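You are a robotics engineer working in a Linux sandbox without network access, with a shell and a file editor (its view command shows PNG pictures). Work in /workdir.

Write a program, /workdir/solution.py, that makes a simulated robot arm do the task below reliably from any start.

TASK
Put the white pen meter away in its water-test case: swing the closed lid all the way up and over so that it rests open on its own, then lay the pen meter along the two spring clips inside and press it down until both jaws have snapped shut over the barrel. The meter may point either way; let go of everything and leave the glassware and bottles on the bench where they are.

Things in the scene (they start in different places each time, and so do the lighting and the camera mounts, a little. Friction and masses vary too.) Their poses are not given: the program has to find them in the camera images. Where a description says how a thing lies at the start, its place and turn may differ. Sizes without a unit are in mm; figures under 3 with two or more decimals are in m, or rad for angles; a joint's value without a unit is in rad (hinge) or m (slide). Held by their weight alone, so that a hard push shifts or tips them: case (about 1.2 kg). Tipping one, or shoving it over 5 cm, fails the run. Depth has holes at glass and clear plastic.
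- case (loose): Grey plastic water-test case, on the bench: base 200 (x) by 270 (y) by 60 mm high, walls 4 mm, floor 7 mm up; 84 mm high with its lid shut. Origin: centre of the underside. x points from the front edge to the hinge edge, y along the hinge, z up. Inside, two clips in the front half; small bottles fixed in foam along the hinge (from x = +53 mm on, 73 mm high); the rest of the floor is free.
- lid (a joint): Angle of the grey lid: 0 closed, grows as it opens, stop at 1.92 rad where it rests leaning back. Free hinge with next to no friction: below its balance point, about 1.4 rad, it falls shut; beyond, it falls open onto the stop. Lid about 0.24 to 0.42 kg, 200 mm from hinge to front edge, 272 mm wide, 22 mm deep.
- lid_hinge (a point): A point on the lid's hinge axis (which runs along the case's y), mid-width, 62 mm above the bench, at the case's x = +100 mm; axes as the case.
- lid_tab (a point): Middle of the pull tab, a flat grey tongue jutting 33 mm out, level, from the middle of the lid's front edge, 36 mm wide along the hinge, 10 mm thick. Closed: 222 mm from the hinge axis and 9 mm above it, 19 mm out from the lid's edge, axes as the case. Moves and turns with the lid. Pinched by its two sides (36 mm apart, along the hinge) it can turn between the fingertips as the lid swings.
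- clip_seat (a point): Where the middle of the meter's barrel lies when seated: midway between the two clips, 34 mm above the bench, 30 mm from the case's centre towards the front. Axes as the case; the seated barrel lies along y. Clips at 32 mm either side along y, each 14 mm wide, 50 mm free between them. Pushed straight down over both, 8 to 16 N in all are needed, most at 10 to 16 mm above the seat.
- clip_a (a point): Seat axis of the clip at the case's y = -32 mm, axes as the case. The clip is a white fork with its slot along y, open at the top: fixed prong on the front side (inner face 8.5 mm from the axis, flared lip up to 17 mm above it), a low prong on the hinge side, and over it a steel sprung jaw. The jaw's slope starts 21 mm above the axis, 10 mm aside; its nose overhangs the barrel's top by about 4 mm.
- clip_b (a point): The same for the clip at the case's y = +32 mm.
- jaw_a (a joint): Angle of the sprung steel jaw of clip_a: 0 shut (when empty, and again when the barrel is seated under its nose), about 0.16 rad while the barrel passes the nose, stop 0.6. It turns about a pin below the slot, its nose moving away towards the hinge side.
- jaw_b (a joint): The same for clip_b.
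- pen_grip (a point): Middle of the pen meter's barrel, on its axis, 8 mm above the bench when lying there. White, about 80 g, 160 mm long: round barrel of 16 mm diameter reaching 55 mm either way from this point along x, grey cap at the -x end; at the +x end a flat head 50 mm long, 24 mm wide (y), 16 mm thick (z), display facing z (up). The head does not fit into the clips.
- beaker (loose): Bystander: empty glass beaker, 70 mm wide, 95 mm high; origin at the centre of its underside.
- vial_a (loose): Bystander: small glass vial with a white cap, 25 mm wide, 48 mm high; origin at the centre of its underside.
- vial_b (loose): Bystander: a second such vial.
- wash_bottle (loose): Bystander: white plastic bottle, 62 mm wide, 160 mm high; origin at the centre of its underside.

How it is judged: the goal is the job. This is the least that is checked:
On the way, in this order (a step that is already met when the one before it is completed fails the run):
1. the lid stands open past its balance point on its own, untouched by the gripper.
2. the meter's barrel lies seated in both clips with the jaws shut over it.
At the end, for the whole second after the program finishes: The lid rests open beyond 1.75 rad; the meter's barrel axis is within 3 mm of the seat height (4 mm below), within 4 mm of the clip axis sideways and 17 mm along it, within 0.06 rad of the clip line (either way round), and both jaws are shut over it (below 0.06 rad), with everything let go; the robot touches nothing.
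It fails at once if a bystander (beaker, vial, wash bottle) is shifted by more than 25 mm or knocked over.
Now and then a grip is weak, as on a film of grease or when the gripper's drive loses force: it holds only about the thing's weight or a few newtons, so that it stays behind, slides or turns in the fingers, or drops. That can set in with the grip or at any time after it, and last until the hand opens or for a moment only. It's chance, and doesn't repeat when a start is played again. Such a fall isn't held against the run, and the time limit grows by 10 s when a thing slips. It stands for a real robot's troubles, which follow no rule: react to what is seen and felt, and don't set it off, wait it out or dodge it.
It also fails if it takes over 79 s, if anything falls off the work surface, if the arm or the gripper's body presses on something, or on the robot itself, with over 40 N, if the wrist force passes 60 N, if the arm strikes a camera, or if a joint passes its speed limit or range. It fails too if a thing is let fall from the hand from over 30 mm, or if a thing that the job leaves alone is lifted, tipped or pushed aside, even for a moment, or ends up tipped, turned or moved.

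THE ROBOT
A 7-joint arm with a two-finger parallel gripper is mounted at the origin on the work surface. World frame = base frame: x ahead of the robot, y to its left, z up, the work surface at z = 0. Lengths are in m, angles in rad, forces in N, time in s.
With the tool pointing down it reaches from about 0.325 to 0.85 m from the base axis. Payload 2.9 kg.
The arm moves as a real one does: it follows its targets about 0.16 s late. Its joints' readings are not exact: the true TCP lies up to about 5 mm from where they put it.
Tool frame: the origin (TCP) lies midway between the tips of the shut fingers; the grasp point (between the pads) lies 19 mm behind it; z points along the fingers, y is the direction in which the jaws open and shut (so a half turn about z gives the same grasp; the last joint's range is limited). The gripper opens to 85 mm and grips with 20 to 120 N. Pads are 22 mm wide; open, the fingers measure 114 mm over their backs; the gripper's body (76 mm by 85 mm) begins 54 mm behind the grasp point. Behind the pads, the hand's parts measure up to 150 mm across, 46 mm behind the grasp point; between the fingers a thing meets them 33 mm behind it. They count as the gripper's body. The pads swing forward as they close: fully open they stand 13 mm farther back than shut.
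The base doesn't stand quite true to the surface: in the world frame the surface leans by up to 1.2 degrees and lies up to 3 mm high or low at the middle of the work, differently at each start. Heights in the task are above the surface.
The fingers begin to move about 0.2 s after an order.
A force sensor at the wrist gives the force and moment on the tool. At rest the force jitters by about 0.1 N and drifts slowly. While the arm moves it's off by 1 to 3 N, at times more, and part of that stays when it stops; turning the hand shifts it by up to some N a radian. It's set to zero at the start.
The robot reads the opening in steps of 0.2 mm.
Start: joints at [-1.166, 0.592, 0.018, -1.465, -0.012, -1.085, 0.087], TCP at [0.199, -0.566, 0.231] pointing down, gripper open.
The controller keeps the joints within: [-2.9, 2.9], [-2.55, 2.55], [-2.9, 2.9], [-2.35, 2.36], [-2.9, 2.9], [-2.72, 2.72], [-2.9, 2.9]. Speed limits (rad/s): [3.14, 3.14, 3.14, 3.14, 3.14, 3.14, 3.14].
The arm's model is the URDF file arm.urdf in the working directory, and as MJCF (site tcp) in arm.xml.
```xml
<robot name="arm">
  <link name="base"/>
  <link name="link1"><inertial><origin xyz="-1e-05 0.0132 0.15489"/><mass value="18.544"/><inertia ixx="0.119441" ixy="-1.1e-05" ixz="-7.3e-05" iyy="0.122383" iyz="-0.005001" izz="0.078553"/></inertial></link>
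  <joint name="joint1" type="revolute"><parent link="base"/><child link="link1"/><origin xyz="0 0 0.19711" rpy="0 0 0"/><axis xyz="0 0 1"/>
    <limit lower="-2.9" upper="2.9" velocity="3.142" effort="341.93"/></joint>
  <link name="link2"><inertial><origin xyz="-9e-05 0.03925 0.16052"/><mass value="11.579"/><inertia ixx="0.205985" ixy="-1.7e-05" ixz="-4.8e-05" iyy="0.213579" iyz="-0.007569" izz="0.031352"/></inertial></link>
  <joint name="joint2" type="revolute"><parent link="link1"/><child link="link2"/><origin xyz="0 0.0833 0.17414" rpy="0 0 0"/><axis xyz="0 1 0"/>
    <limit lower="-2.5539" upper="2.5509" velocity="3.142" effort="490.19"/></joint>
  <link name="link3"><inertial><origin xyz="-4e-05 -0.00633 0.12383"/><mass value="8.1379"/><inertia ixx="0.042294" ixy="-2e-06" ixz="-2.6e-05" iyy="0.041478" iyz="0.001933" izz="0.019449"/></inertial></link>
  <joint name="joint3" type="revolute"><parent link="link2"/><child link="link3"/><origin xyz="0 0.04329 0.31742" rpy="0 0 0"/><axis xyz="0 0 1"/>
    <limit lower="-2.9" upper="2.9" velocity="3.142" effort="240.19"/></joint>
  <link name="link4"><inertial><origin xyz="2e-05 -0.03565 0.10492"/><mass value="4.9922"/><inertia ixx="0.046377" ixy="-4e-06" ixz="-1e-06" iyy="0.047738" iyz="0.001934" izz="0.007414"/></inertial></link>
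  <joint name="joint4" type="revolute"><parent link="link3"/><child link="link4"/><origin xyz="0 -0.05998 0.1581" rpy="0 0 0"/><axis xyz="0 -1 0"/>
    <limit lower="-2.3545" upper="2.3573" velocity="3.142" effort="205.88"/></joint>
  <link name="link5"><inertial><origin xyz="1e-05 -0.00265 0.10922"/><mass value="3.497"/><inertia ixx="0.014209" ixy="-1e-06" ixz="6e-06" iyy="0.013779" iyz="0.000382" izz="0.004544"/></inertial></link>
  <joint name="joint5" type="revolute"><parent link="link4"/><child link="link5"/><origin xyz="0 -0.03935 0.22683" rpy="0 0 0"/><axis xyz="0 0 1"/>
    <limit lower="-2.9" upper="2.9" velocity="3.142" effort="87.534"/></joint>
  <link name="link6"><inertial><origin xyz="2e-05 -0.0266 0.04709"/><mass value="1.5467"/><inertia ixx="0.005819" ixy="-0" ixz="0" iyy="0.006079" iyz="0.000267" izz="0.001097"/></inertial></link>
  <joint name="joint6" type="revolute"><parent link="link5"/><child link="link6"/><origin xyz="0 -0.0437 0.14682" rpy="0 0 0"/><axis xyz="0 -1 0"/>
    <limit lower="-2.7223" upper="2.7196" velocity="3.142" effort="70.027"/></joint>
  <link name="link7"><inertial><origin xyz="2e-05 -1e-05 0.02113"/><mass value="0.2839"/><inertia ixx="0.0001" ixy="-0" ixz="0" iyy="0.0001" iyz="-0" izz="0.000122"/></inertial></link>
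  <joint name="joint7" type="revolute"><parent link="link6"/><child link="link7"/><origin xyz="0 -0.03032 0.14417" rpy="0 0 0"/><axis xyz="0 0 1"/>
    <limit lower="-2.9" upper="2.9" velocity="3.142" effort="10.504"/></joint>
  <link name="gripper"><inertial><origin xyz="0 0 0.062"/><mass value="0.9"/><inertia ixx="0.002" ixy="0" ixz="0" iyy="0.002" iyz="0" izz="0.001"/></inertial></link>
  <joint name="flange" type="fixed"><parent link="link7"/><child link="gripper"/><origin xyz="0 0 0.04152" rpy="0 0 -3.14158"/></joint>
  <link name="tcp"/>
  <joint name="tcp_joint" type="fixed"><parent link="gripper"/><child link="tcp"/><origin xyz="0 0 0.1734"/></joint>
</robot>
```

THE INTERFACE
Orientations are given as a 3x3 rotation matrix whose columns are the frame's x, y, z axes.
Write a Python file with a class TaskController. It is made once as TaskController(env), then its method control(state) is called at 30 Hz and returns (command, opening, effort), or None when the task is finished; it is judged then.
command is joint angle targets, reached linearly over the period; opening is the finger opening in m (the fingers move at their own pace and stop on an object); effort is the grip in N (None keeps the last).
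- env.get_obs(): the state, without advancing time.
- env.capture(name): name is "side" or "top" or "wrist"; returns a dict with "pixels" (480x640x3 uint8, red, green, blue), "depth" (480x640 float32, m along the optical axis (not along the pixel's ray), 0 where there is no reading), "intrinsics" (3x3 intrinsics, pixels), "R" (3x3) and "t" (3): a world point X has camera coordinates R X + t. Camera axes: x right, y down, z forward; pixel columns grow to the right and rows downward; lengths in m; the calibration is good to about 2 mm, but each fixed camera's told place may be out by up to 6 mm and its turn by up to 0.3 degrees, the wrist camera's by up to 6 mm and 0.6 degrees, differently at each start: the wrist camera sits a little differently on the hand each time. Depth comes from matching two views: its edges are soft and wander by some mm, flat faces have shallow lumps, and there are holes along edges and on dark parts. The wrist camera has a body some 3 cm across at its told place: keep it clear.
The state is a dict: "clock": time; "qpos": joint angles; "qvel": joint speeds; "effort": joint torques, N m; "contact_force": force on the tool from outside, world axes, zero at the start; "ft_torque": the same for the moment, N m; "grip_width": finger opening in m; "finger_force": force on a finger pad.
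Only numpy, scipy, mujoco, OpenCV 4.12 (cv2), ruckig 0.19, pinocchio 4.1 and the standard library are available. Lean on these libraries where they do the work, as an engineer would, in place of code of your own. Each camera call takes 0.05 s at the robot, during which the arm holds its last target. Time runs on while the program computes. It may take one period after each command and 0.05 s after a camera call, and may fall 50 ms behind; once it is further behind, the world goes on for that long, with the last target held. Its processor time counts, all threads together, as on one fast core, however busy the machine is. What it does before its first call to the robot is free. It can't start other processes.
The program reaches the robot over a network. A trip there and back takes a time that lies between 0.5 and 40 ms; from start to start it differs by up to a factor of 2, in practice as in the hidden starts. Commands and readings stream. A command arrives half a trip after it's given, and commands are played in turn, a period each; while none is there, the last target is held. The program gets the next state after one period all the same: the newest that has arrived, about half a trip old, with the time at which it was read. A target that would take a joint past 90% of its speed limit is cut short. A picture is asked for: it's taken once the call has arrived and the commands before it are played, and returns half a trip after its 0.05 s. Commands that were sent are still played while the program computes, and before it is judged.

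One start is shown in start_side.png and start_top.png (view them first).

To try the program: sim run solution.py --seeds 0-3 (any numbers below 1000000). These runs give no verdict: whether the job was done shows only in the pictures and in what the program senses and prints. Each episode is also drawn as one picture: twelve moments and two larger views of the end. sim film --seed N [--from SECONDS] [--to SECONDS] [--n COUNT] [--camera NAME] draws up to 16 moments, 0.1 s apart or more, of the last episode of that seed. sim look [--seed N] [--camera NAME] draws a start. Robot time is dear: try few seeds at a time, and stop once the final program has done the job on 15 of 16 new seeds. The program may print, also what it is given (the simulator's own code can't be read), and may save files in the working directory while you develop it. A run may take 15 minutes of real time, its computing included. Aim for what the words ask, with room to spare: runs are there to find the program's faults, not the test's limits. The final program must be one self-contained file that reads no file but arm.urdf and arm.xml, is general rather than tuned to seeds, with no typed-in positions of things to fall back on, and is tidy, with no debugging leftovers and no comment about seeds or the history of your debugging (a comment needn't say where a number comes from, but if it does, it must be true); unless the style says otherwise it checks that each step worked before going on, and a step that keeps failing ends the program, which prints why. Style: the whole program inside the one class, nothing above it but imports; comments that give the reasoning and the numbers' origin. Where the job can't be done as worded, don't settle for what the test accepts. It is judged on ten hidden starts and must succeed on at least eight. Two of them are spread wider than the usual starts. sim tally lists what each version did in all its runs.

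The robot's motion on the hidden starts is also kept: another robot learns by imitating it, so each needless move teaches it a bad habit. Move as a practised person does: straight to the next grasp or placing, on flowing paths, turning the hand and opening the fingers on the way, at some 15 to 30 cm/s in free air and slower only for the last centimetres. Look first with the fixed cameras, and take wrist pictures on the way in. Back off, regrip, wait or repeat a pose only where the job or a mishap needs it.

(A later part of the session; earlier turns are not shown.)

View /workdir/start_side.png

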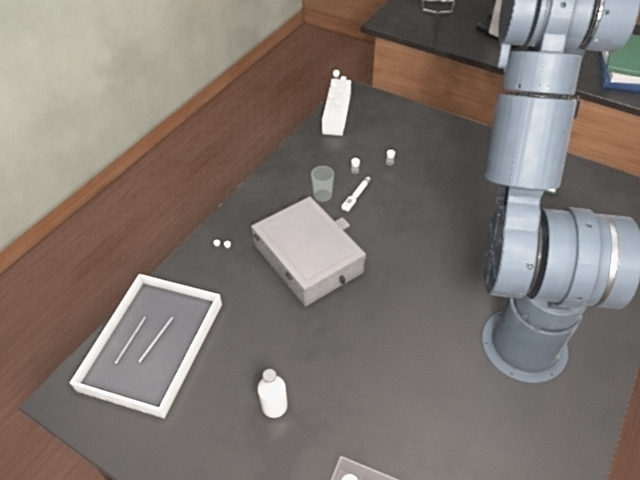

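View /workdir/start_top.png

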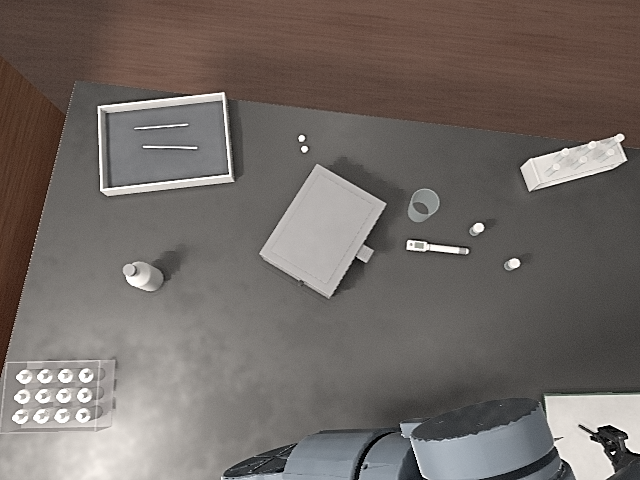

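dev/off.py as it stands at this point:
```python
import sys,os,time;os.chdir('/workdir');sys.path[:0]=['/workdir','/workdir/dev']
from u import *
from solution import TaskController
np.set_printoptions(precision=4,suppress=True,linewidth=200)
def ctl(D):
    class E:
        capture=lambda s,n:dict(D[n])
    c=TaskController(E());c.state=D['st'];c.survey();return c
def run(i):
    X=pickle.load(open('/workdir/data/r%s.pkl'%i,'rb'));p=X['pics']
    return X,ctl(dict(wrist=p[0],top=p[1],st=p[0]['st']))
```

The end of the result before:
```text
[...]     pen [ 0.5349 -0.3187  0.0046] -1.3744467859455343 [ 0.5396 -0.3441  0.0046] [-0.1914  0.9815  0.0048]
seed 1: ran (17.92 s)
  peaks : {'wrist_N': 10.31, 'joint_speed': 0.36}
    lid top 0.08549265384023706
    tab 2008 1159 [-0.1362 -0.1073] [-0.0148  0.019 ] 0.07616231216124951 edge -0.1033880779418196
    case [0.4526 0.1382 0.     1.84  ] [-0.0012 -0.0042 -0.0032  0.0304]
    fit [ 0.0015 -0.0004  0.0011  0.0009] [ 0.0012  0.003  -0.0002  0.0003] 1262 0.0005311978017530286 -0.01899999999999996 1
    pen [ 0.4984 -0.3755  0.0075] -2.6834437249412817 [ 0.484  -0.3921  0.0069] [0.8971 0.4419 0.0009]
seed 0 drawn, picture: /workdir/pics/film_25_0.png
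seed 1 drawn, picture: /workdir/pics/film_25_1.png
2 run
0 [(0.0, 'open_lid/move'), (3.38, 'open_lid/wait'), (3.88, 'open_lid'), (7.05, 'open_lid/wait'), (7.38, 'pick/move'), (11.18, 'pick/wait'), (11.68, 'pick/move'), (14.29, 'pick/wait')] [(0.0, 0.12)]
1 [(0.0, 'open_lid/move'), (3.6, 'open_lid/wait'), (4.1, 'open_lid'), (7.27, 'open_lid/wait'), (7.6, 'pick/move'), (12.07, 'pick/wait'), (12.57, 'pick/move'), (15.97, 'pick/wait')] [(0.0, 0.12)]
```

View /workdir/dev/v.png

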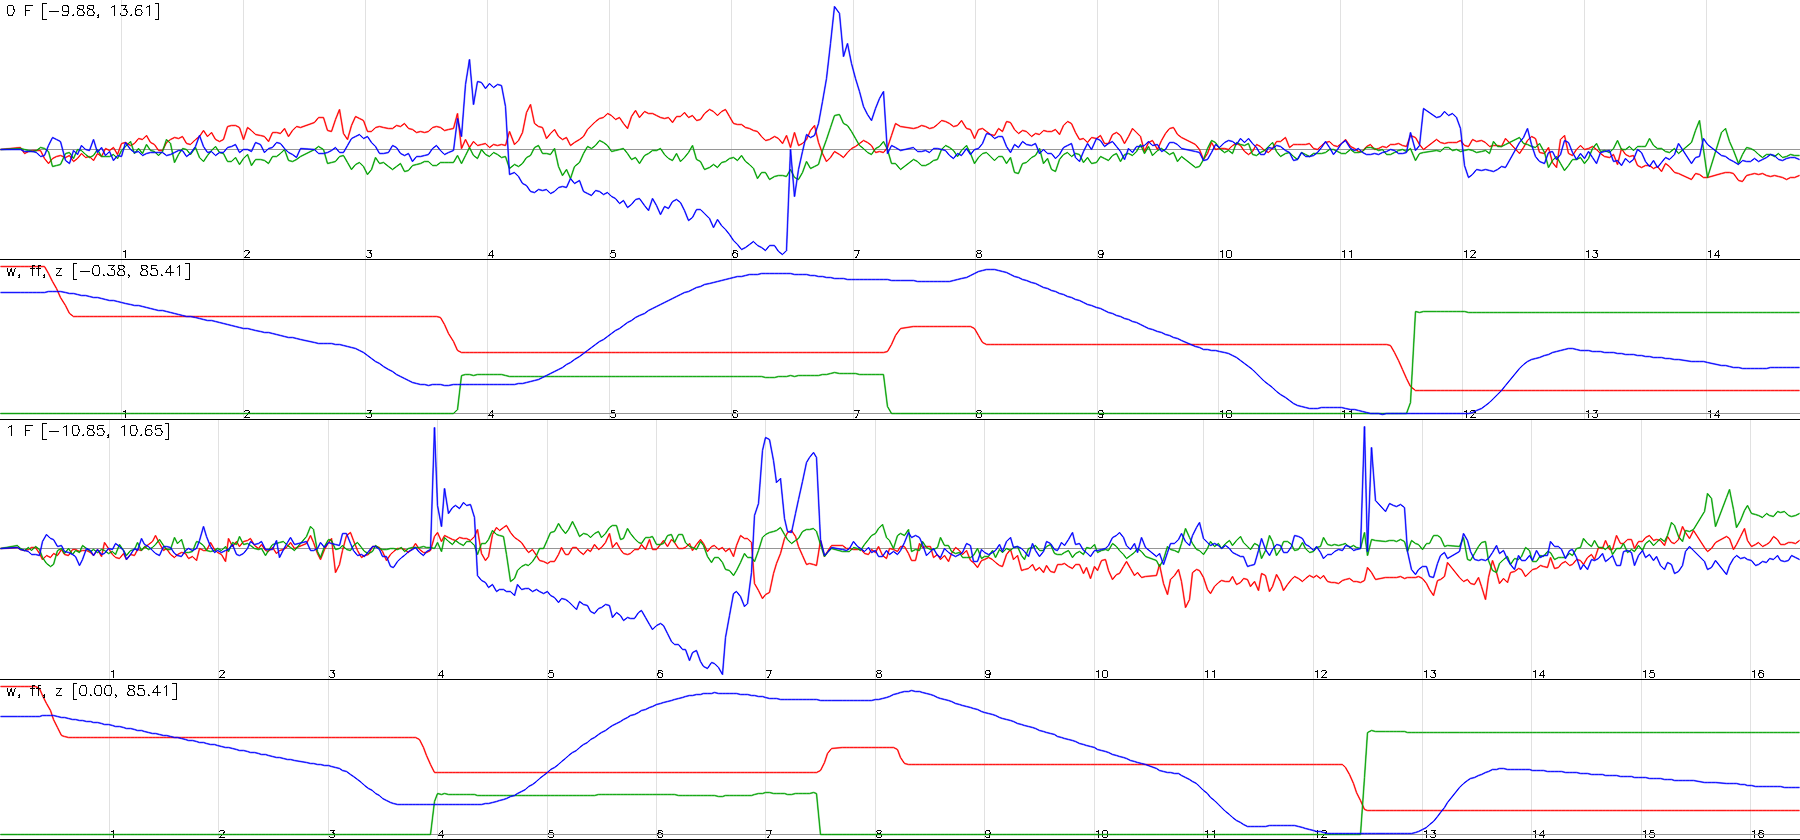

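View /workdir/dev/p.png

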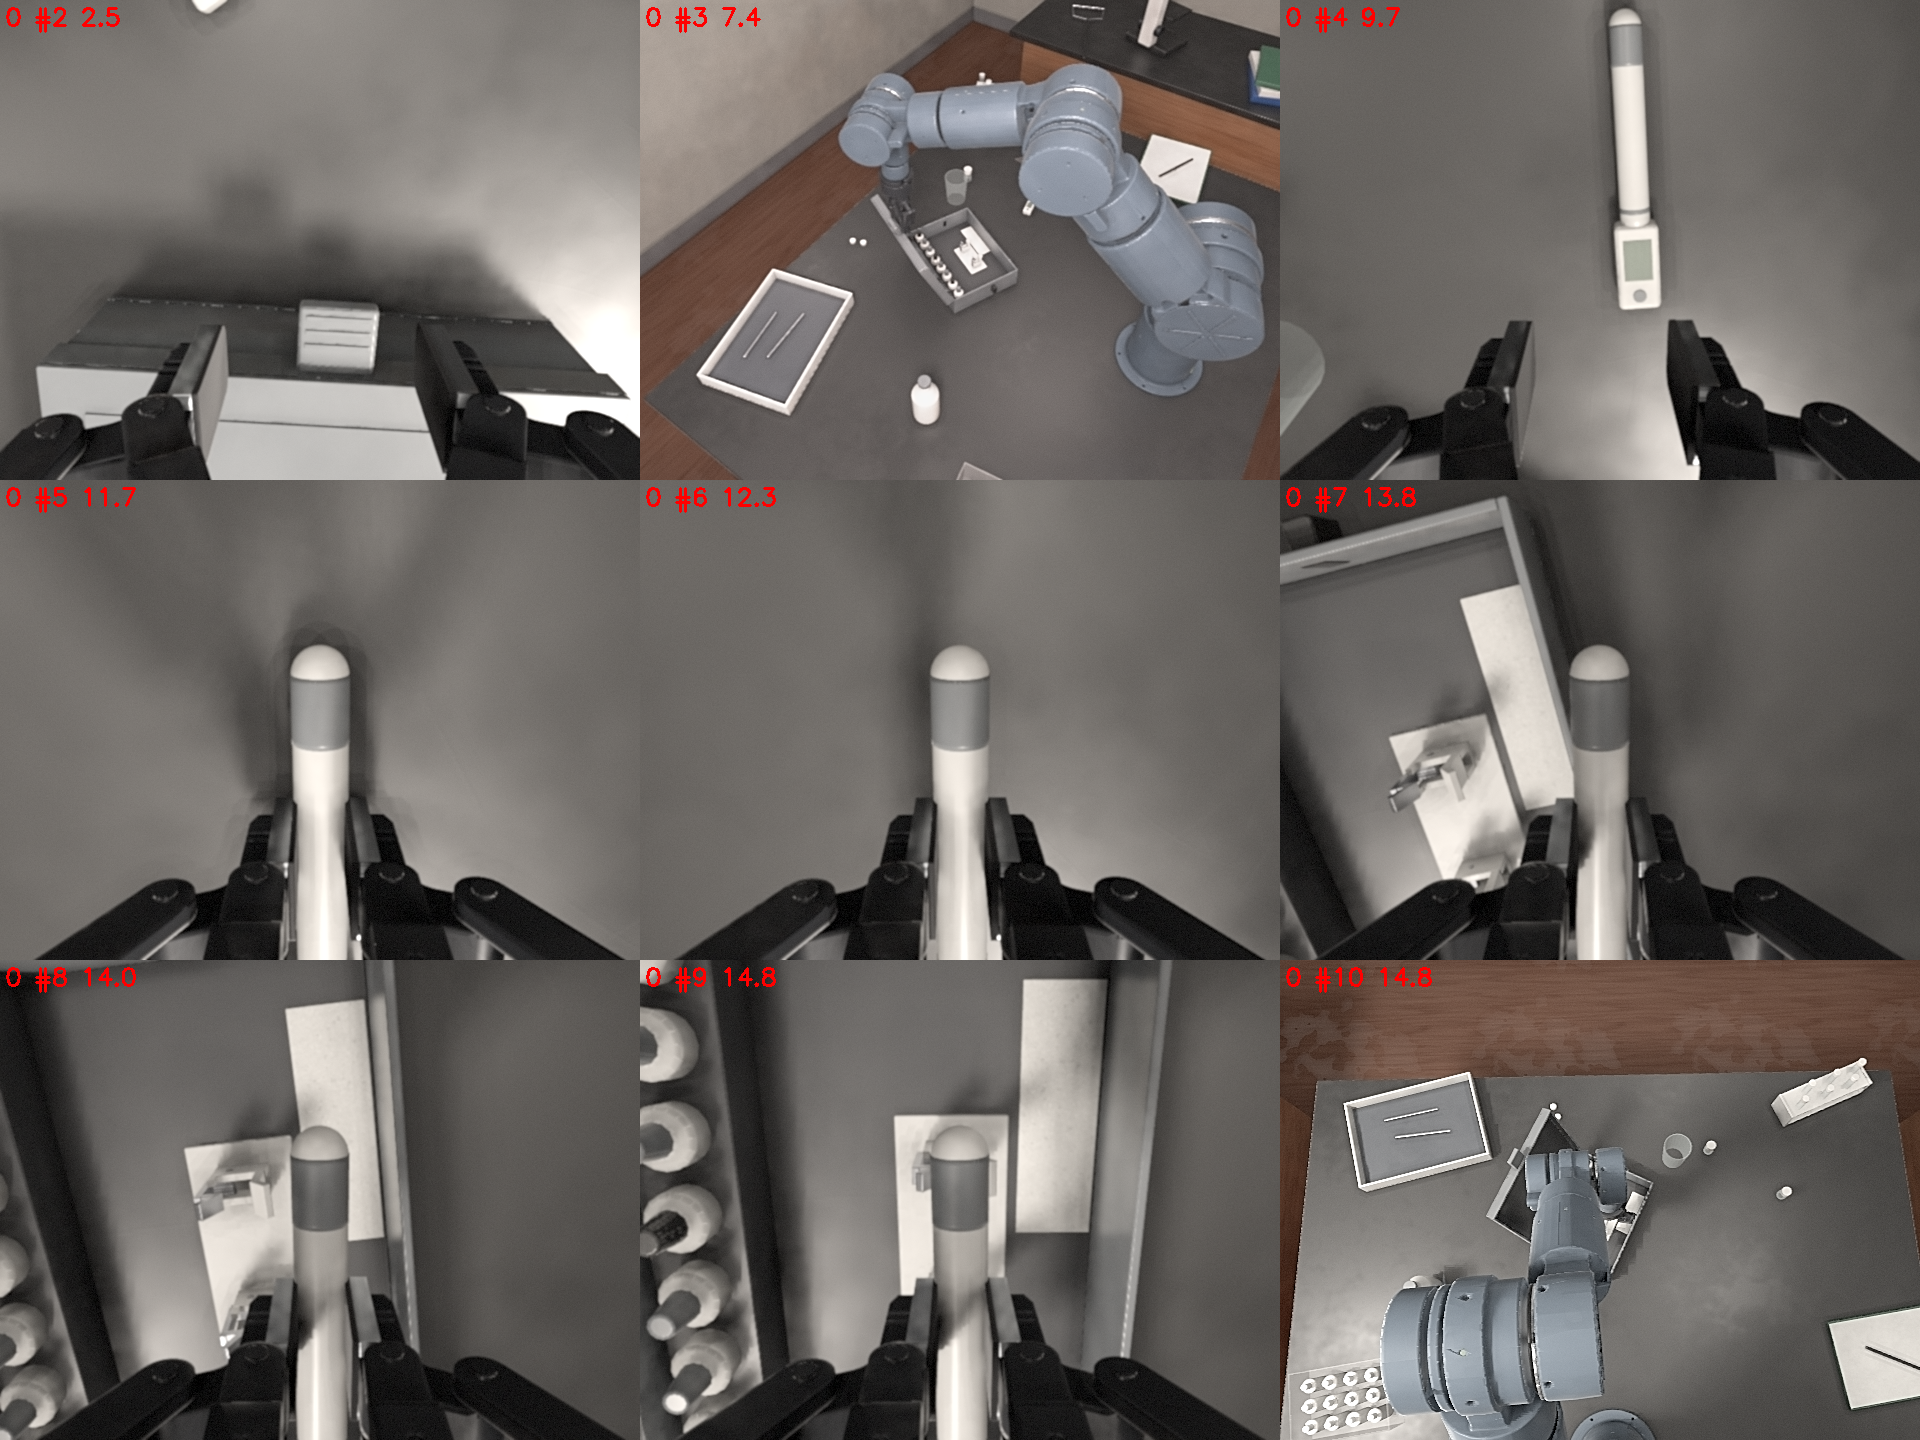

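```bash
cd /workdir; cat >> dev/off.py <<'E'
def sc(a,b,ca,cb,w=600,h=300,s=4):
    im=np.full((h,w,3),255,np.uint8)
    for g in range(-200,201,10):
        cv2.line(im,(int(w/2+(g-ca)*s),0),(int(w/2+(g-ca)*s),h),(200,200,200) if g not in(-30,-100) else (0,0,255));cv2.line(im,(0,int(h/2-(g-cb)*s)),(w,int(h/2-(g-cb)*s)),(200,200,200) if g else (0,0,255))
    u=(w/2+(a-ca)*s).astype(int);v=(h/2-(b-cb)*s).astype(int);k=(u>=0)&(u<w)&(v>=0)&(v<h);im[v[k],u[k]]=0
    return im
def prep(c,p):
    c.state=p['st'];c.case=p['case'].copy();return c.prepare(p)
E
python - <<'E'
import sys;sys.path.insert(0,'dev')
from off import *
rows=[]
for sd,i in ((0,7),(0,8),(0,9),(1,8),(1,9)):
    X,c=run(sd);p=prep(c,X['pics'][i]);x,y,z=c.to_case(p['points']).T*1000
    k=(abs(y)<110);k2=(z>22)&(z<65)
    print(sd,i,'floor',c.peak(z[(abs(z-7)<5)&(x>-90)],1),'bench',c.peak(z[(abs(z)<5)&(x<-110)],1))
    rows.append(np.hstack([sc(x[k],z[k],-30,35,900,380,5),sc(x[k2],y[k2],-30,40,420,380,2),cv2.resize(p['pixels'][:,:,::-1],(506,380))]))
cv2.imwrite('dev/v.png',np.vstack(rows))
E
sim film --seed 0 --from 4.5 --to 7.5 --n 12
```

View /workdir/dev/v.png

```text
0 7 floor 7.179361067482265 bench -0.5563878191952548
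0 8 floor 6.7958700184355205 bench -0.6261218546974393
0 9 floor 6.677991422037826 bench -0.7040295562872619
1 8 floor 6.199703617446653 bench -0.04732918030128107
1 9 floor 6.281673675783417 bench -0.06065734133649881
picture: /workdir/pics/part_0_0.png
```

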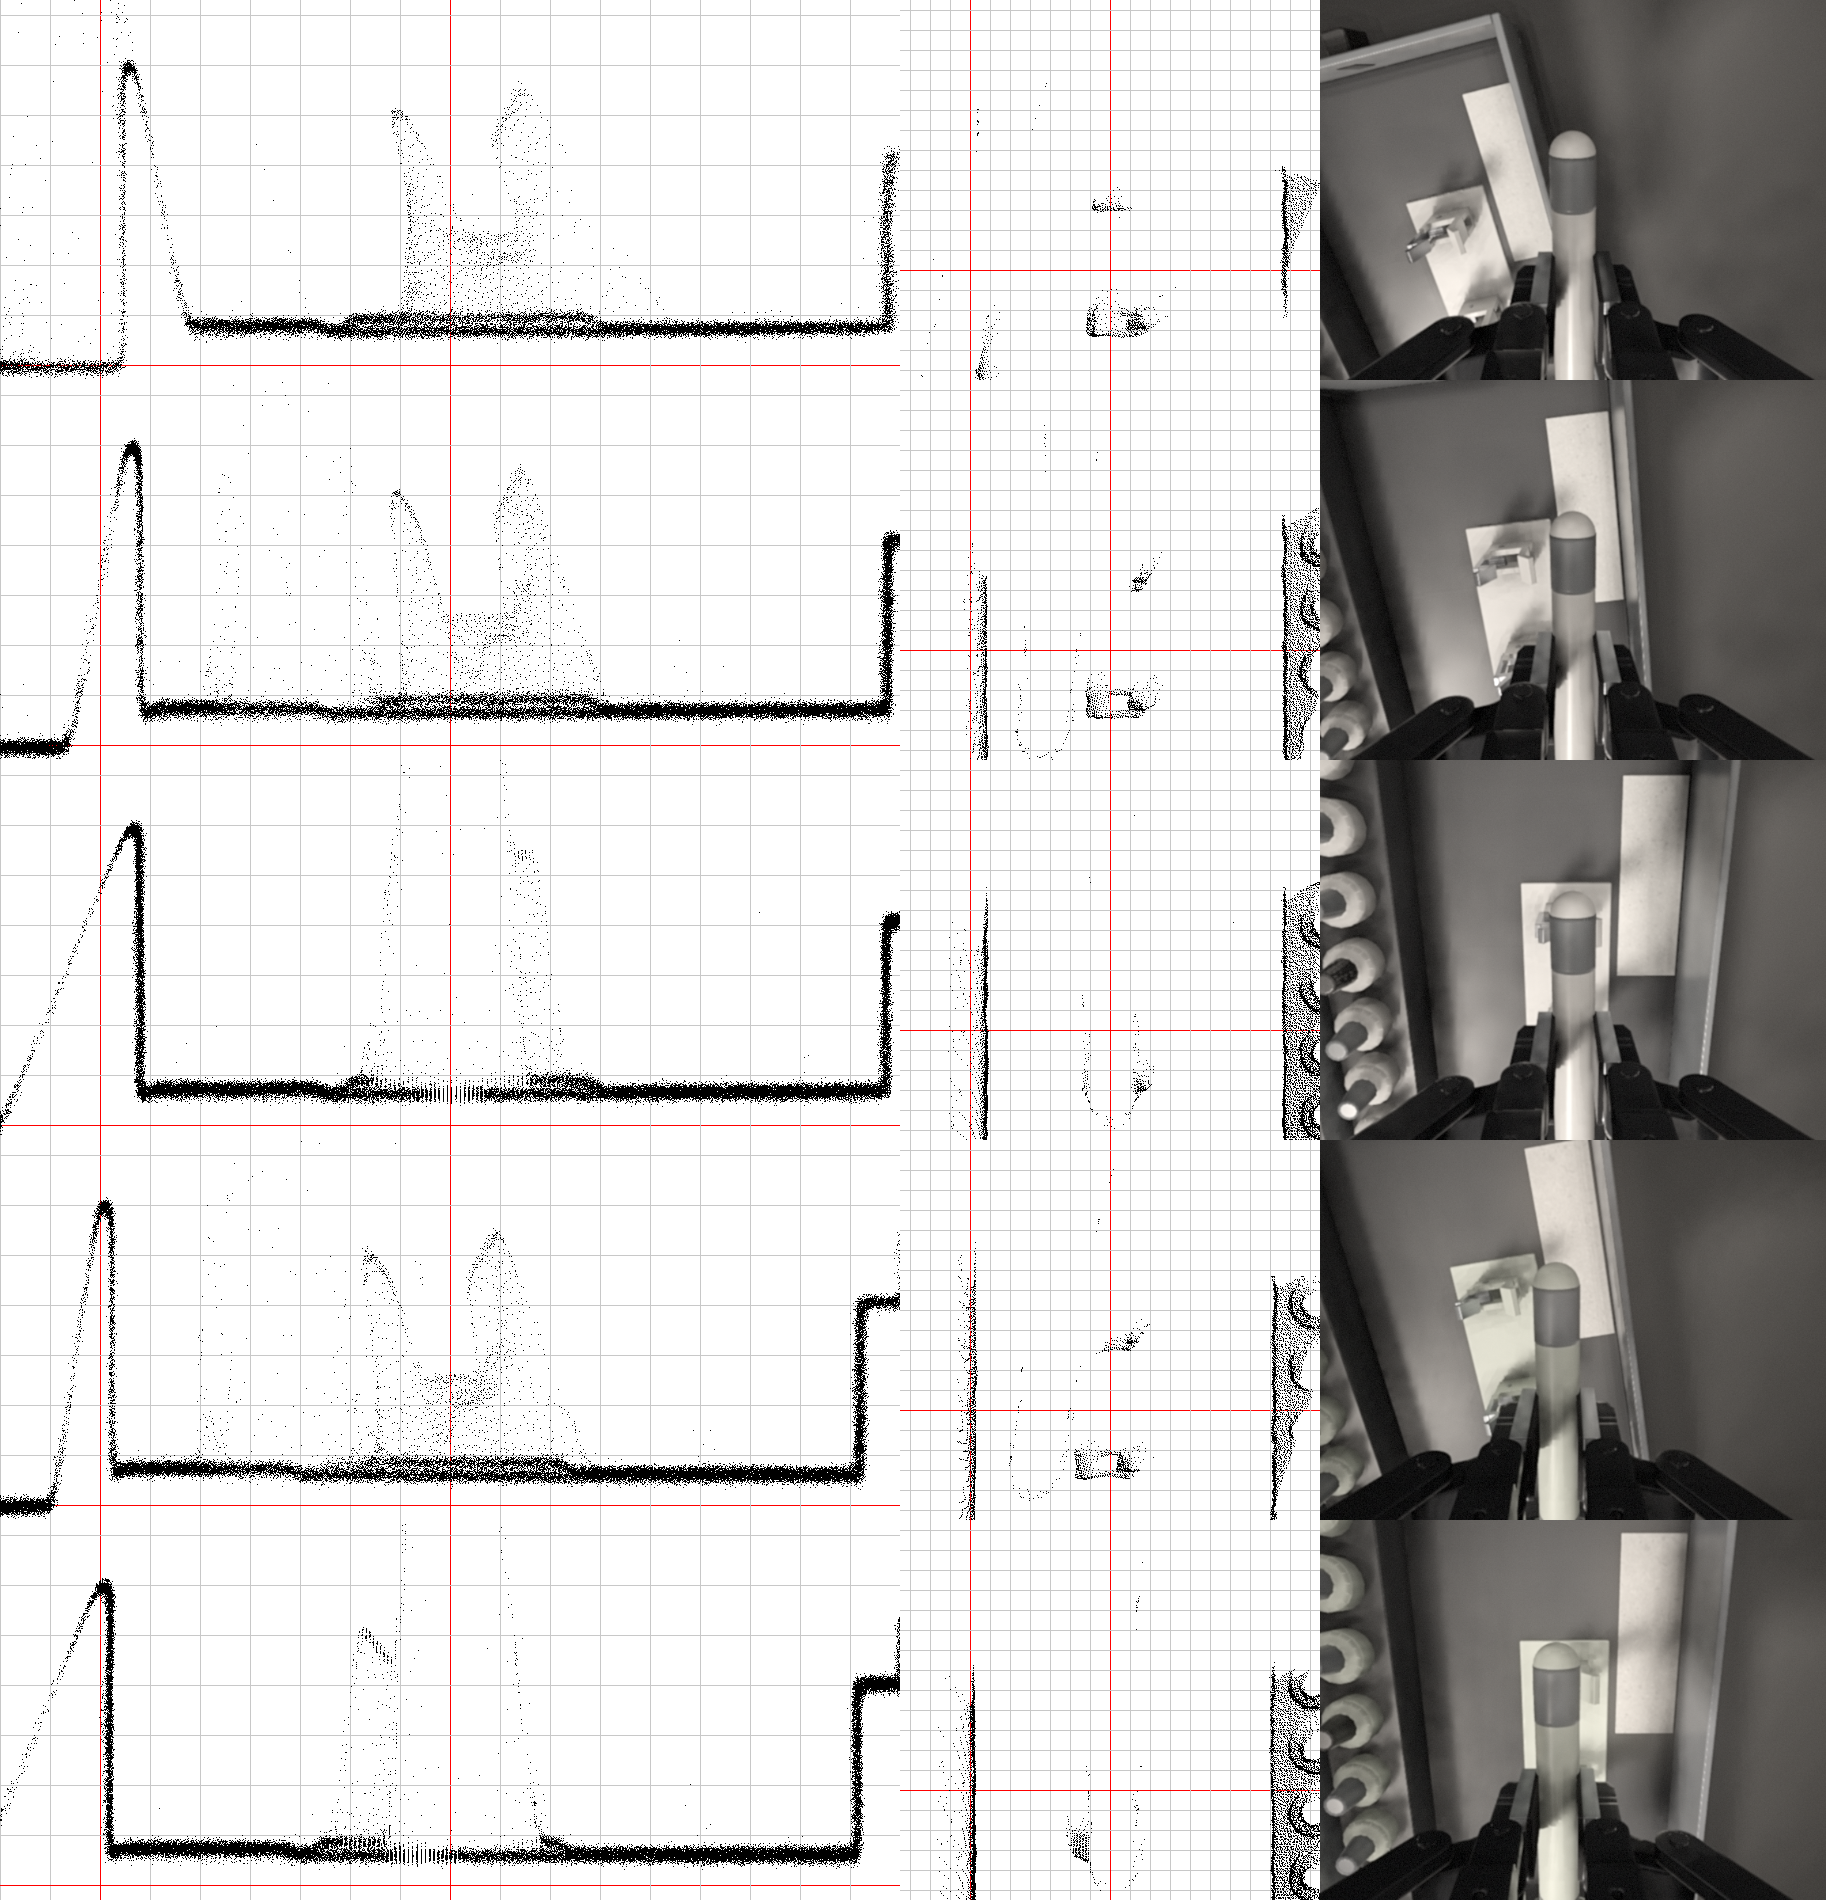

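View /workdir/pics/part_0_0.png

```bash
cd /workdir; cat > dev/arc.py <<'E'
from off import *
rows=[]
for sd in sys.argv[1:]:
    X,c=run(sd);A=X['log'];I=[i for i,l in enumerate(A) if l['tag'] in('open_lid',) or 'swing' in l['tag']]
    e=I[0]
    while e+1 in I:e+=1
    L=A[I[0]-16:e+12];g=lambda k:np.array([l[k] for l in L]);t=g('clock');c.case=A[I[0]]['case']
    P=np.array([(lambda p,R:p-c.TAB_BITE*R[:,2])(*c.fk(q)) for q in g('qpos')]);P=c.to_case(P)-c.HINGE;r=np.hypot(P[:,0],P[:,2]);u=P/r[:,None]
    F=g('contact_force');F=c.to_case(F-F[:5].mean(0)+c.case[:3]);Fr=(F*u).sum(1);Ft=F[:,0]*u[:,2]-F[:,2]*u[:,0]
    M=g('ft_torque');M=c.to_case(M-M[:5].mean(0)+c.case[:3])
    Pc=np.array([(lambda p,R:p-c.TAB_BITE*R[:,2])(*c.fk(q)) for q in g('q')]);Pc=c.to_case(Pc)-c.HINGE
    r0=np.linalg.norm(c.TAB)
    rows.append(np.hstack([plot(t,[Fr,Ft,F[:,1]],700,260,sd+' Fr Ft Fy'),plot(t,[(r-r0)*1000,P[:,1]*1000,(np.hypot(Pc[:,0],Pc[:,2])-r0)*1000,np.arctan2(P[:,2],-P[:,0])],700,260,'dr dy drcmd ang'),plot(t,[M[:,1],M[:,1]+F[:,0]*.162],400,260,'My')]))
cv2.imwrite('/workdir/dev/v.png',np.vstack(rows))
E
python dev/arc.py 0 1
```

View /workdir/dev/v.png

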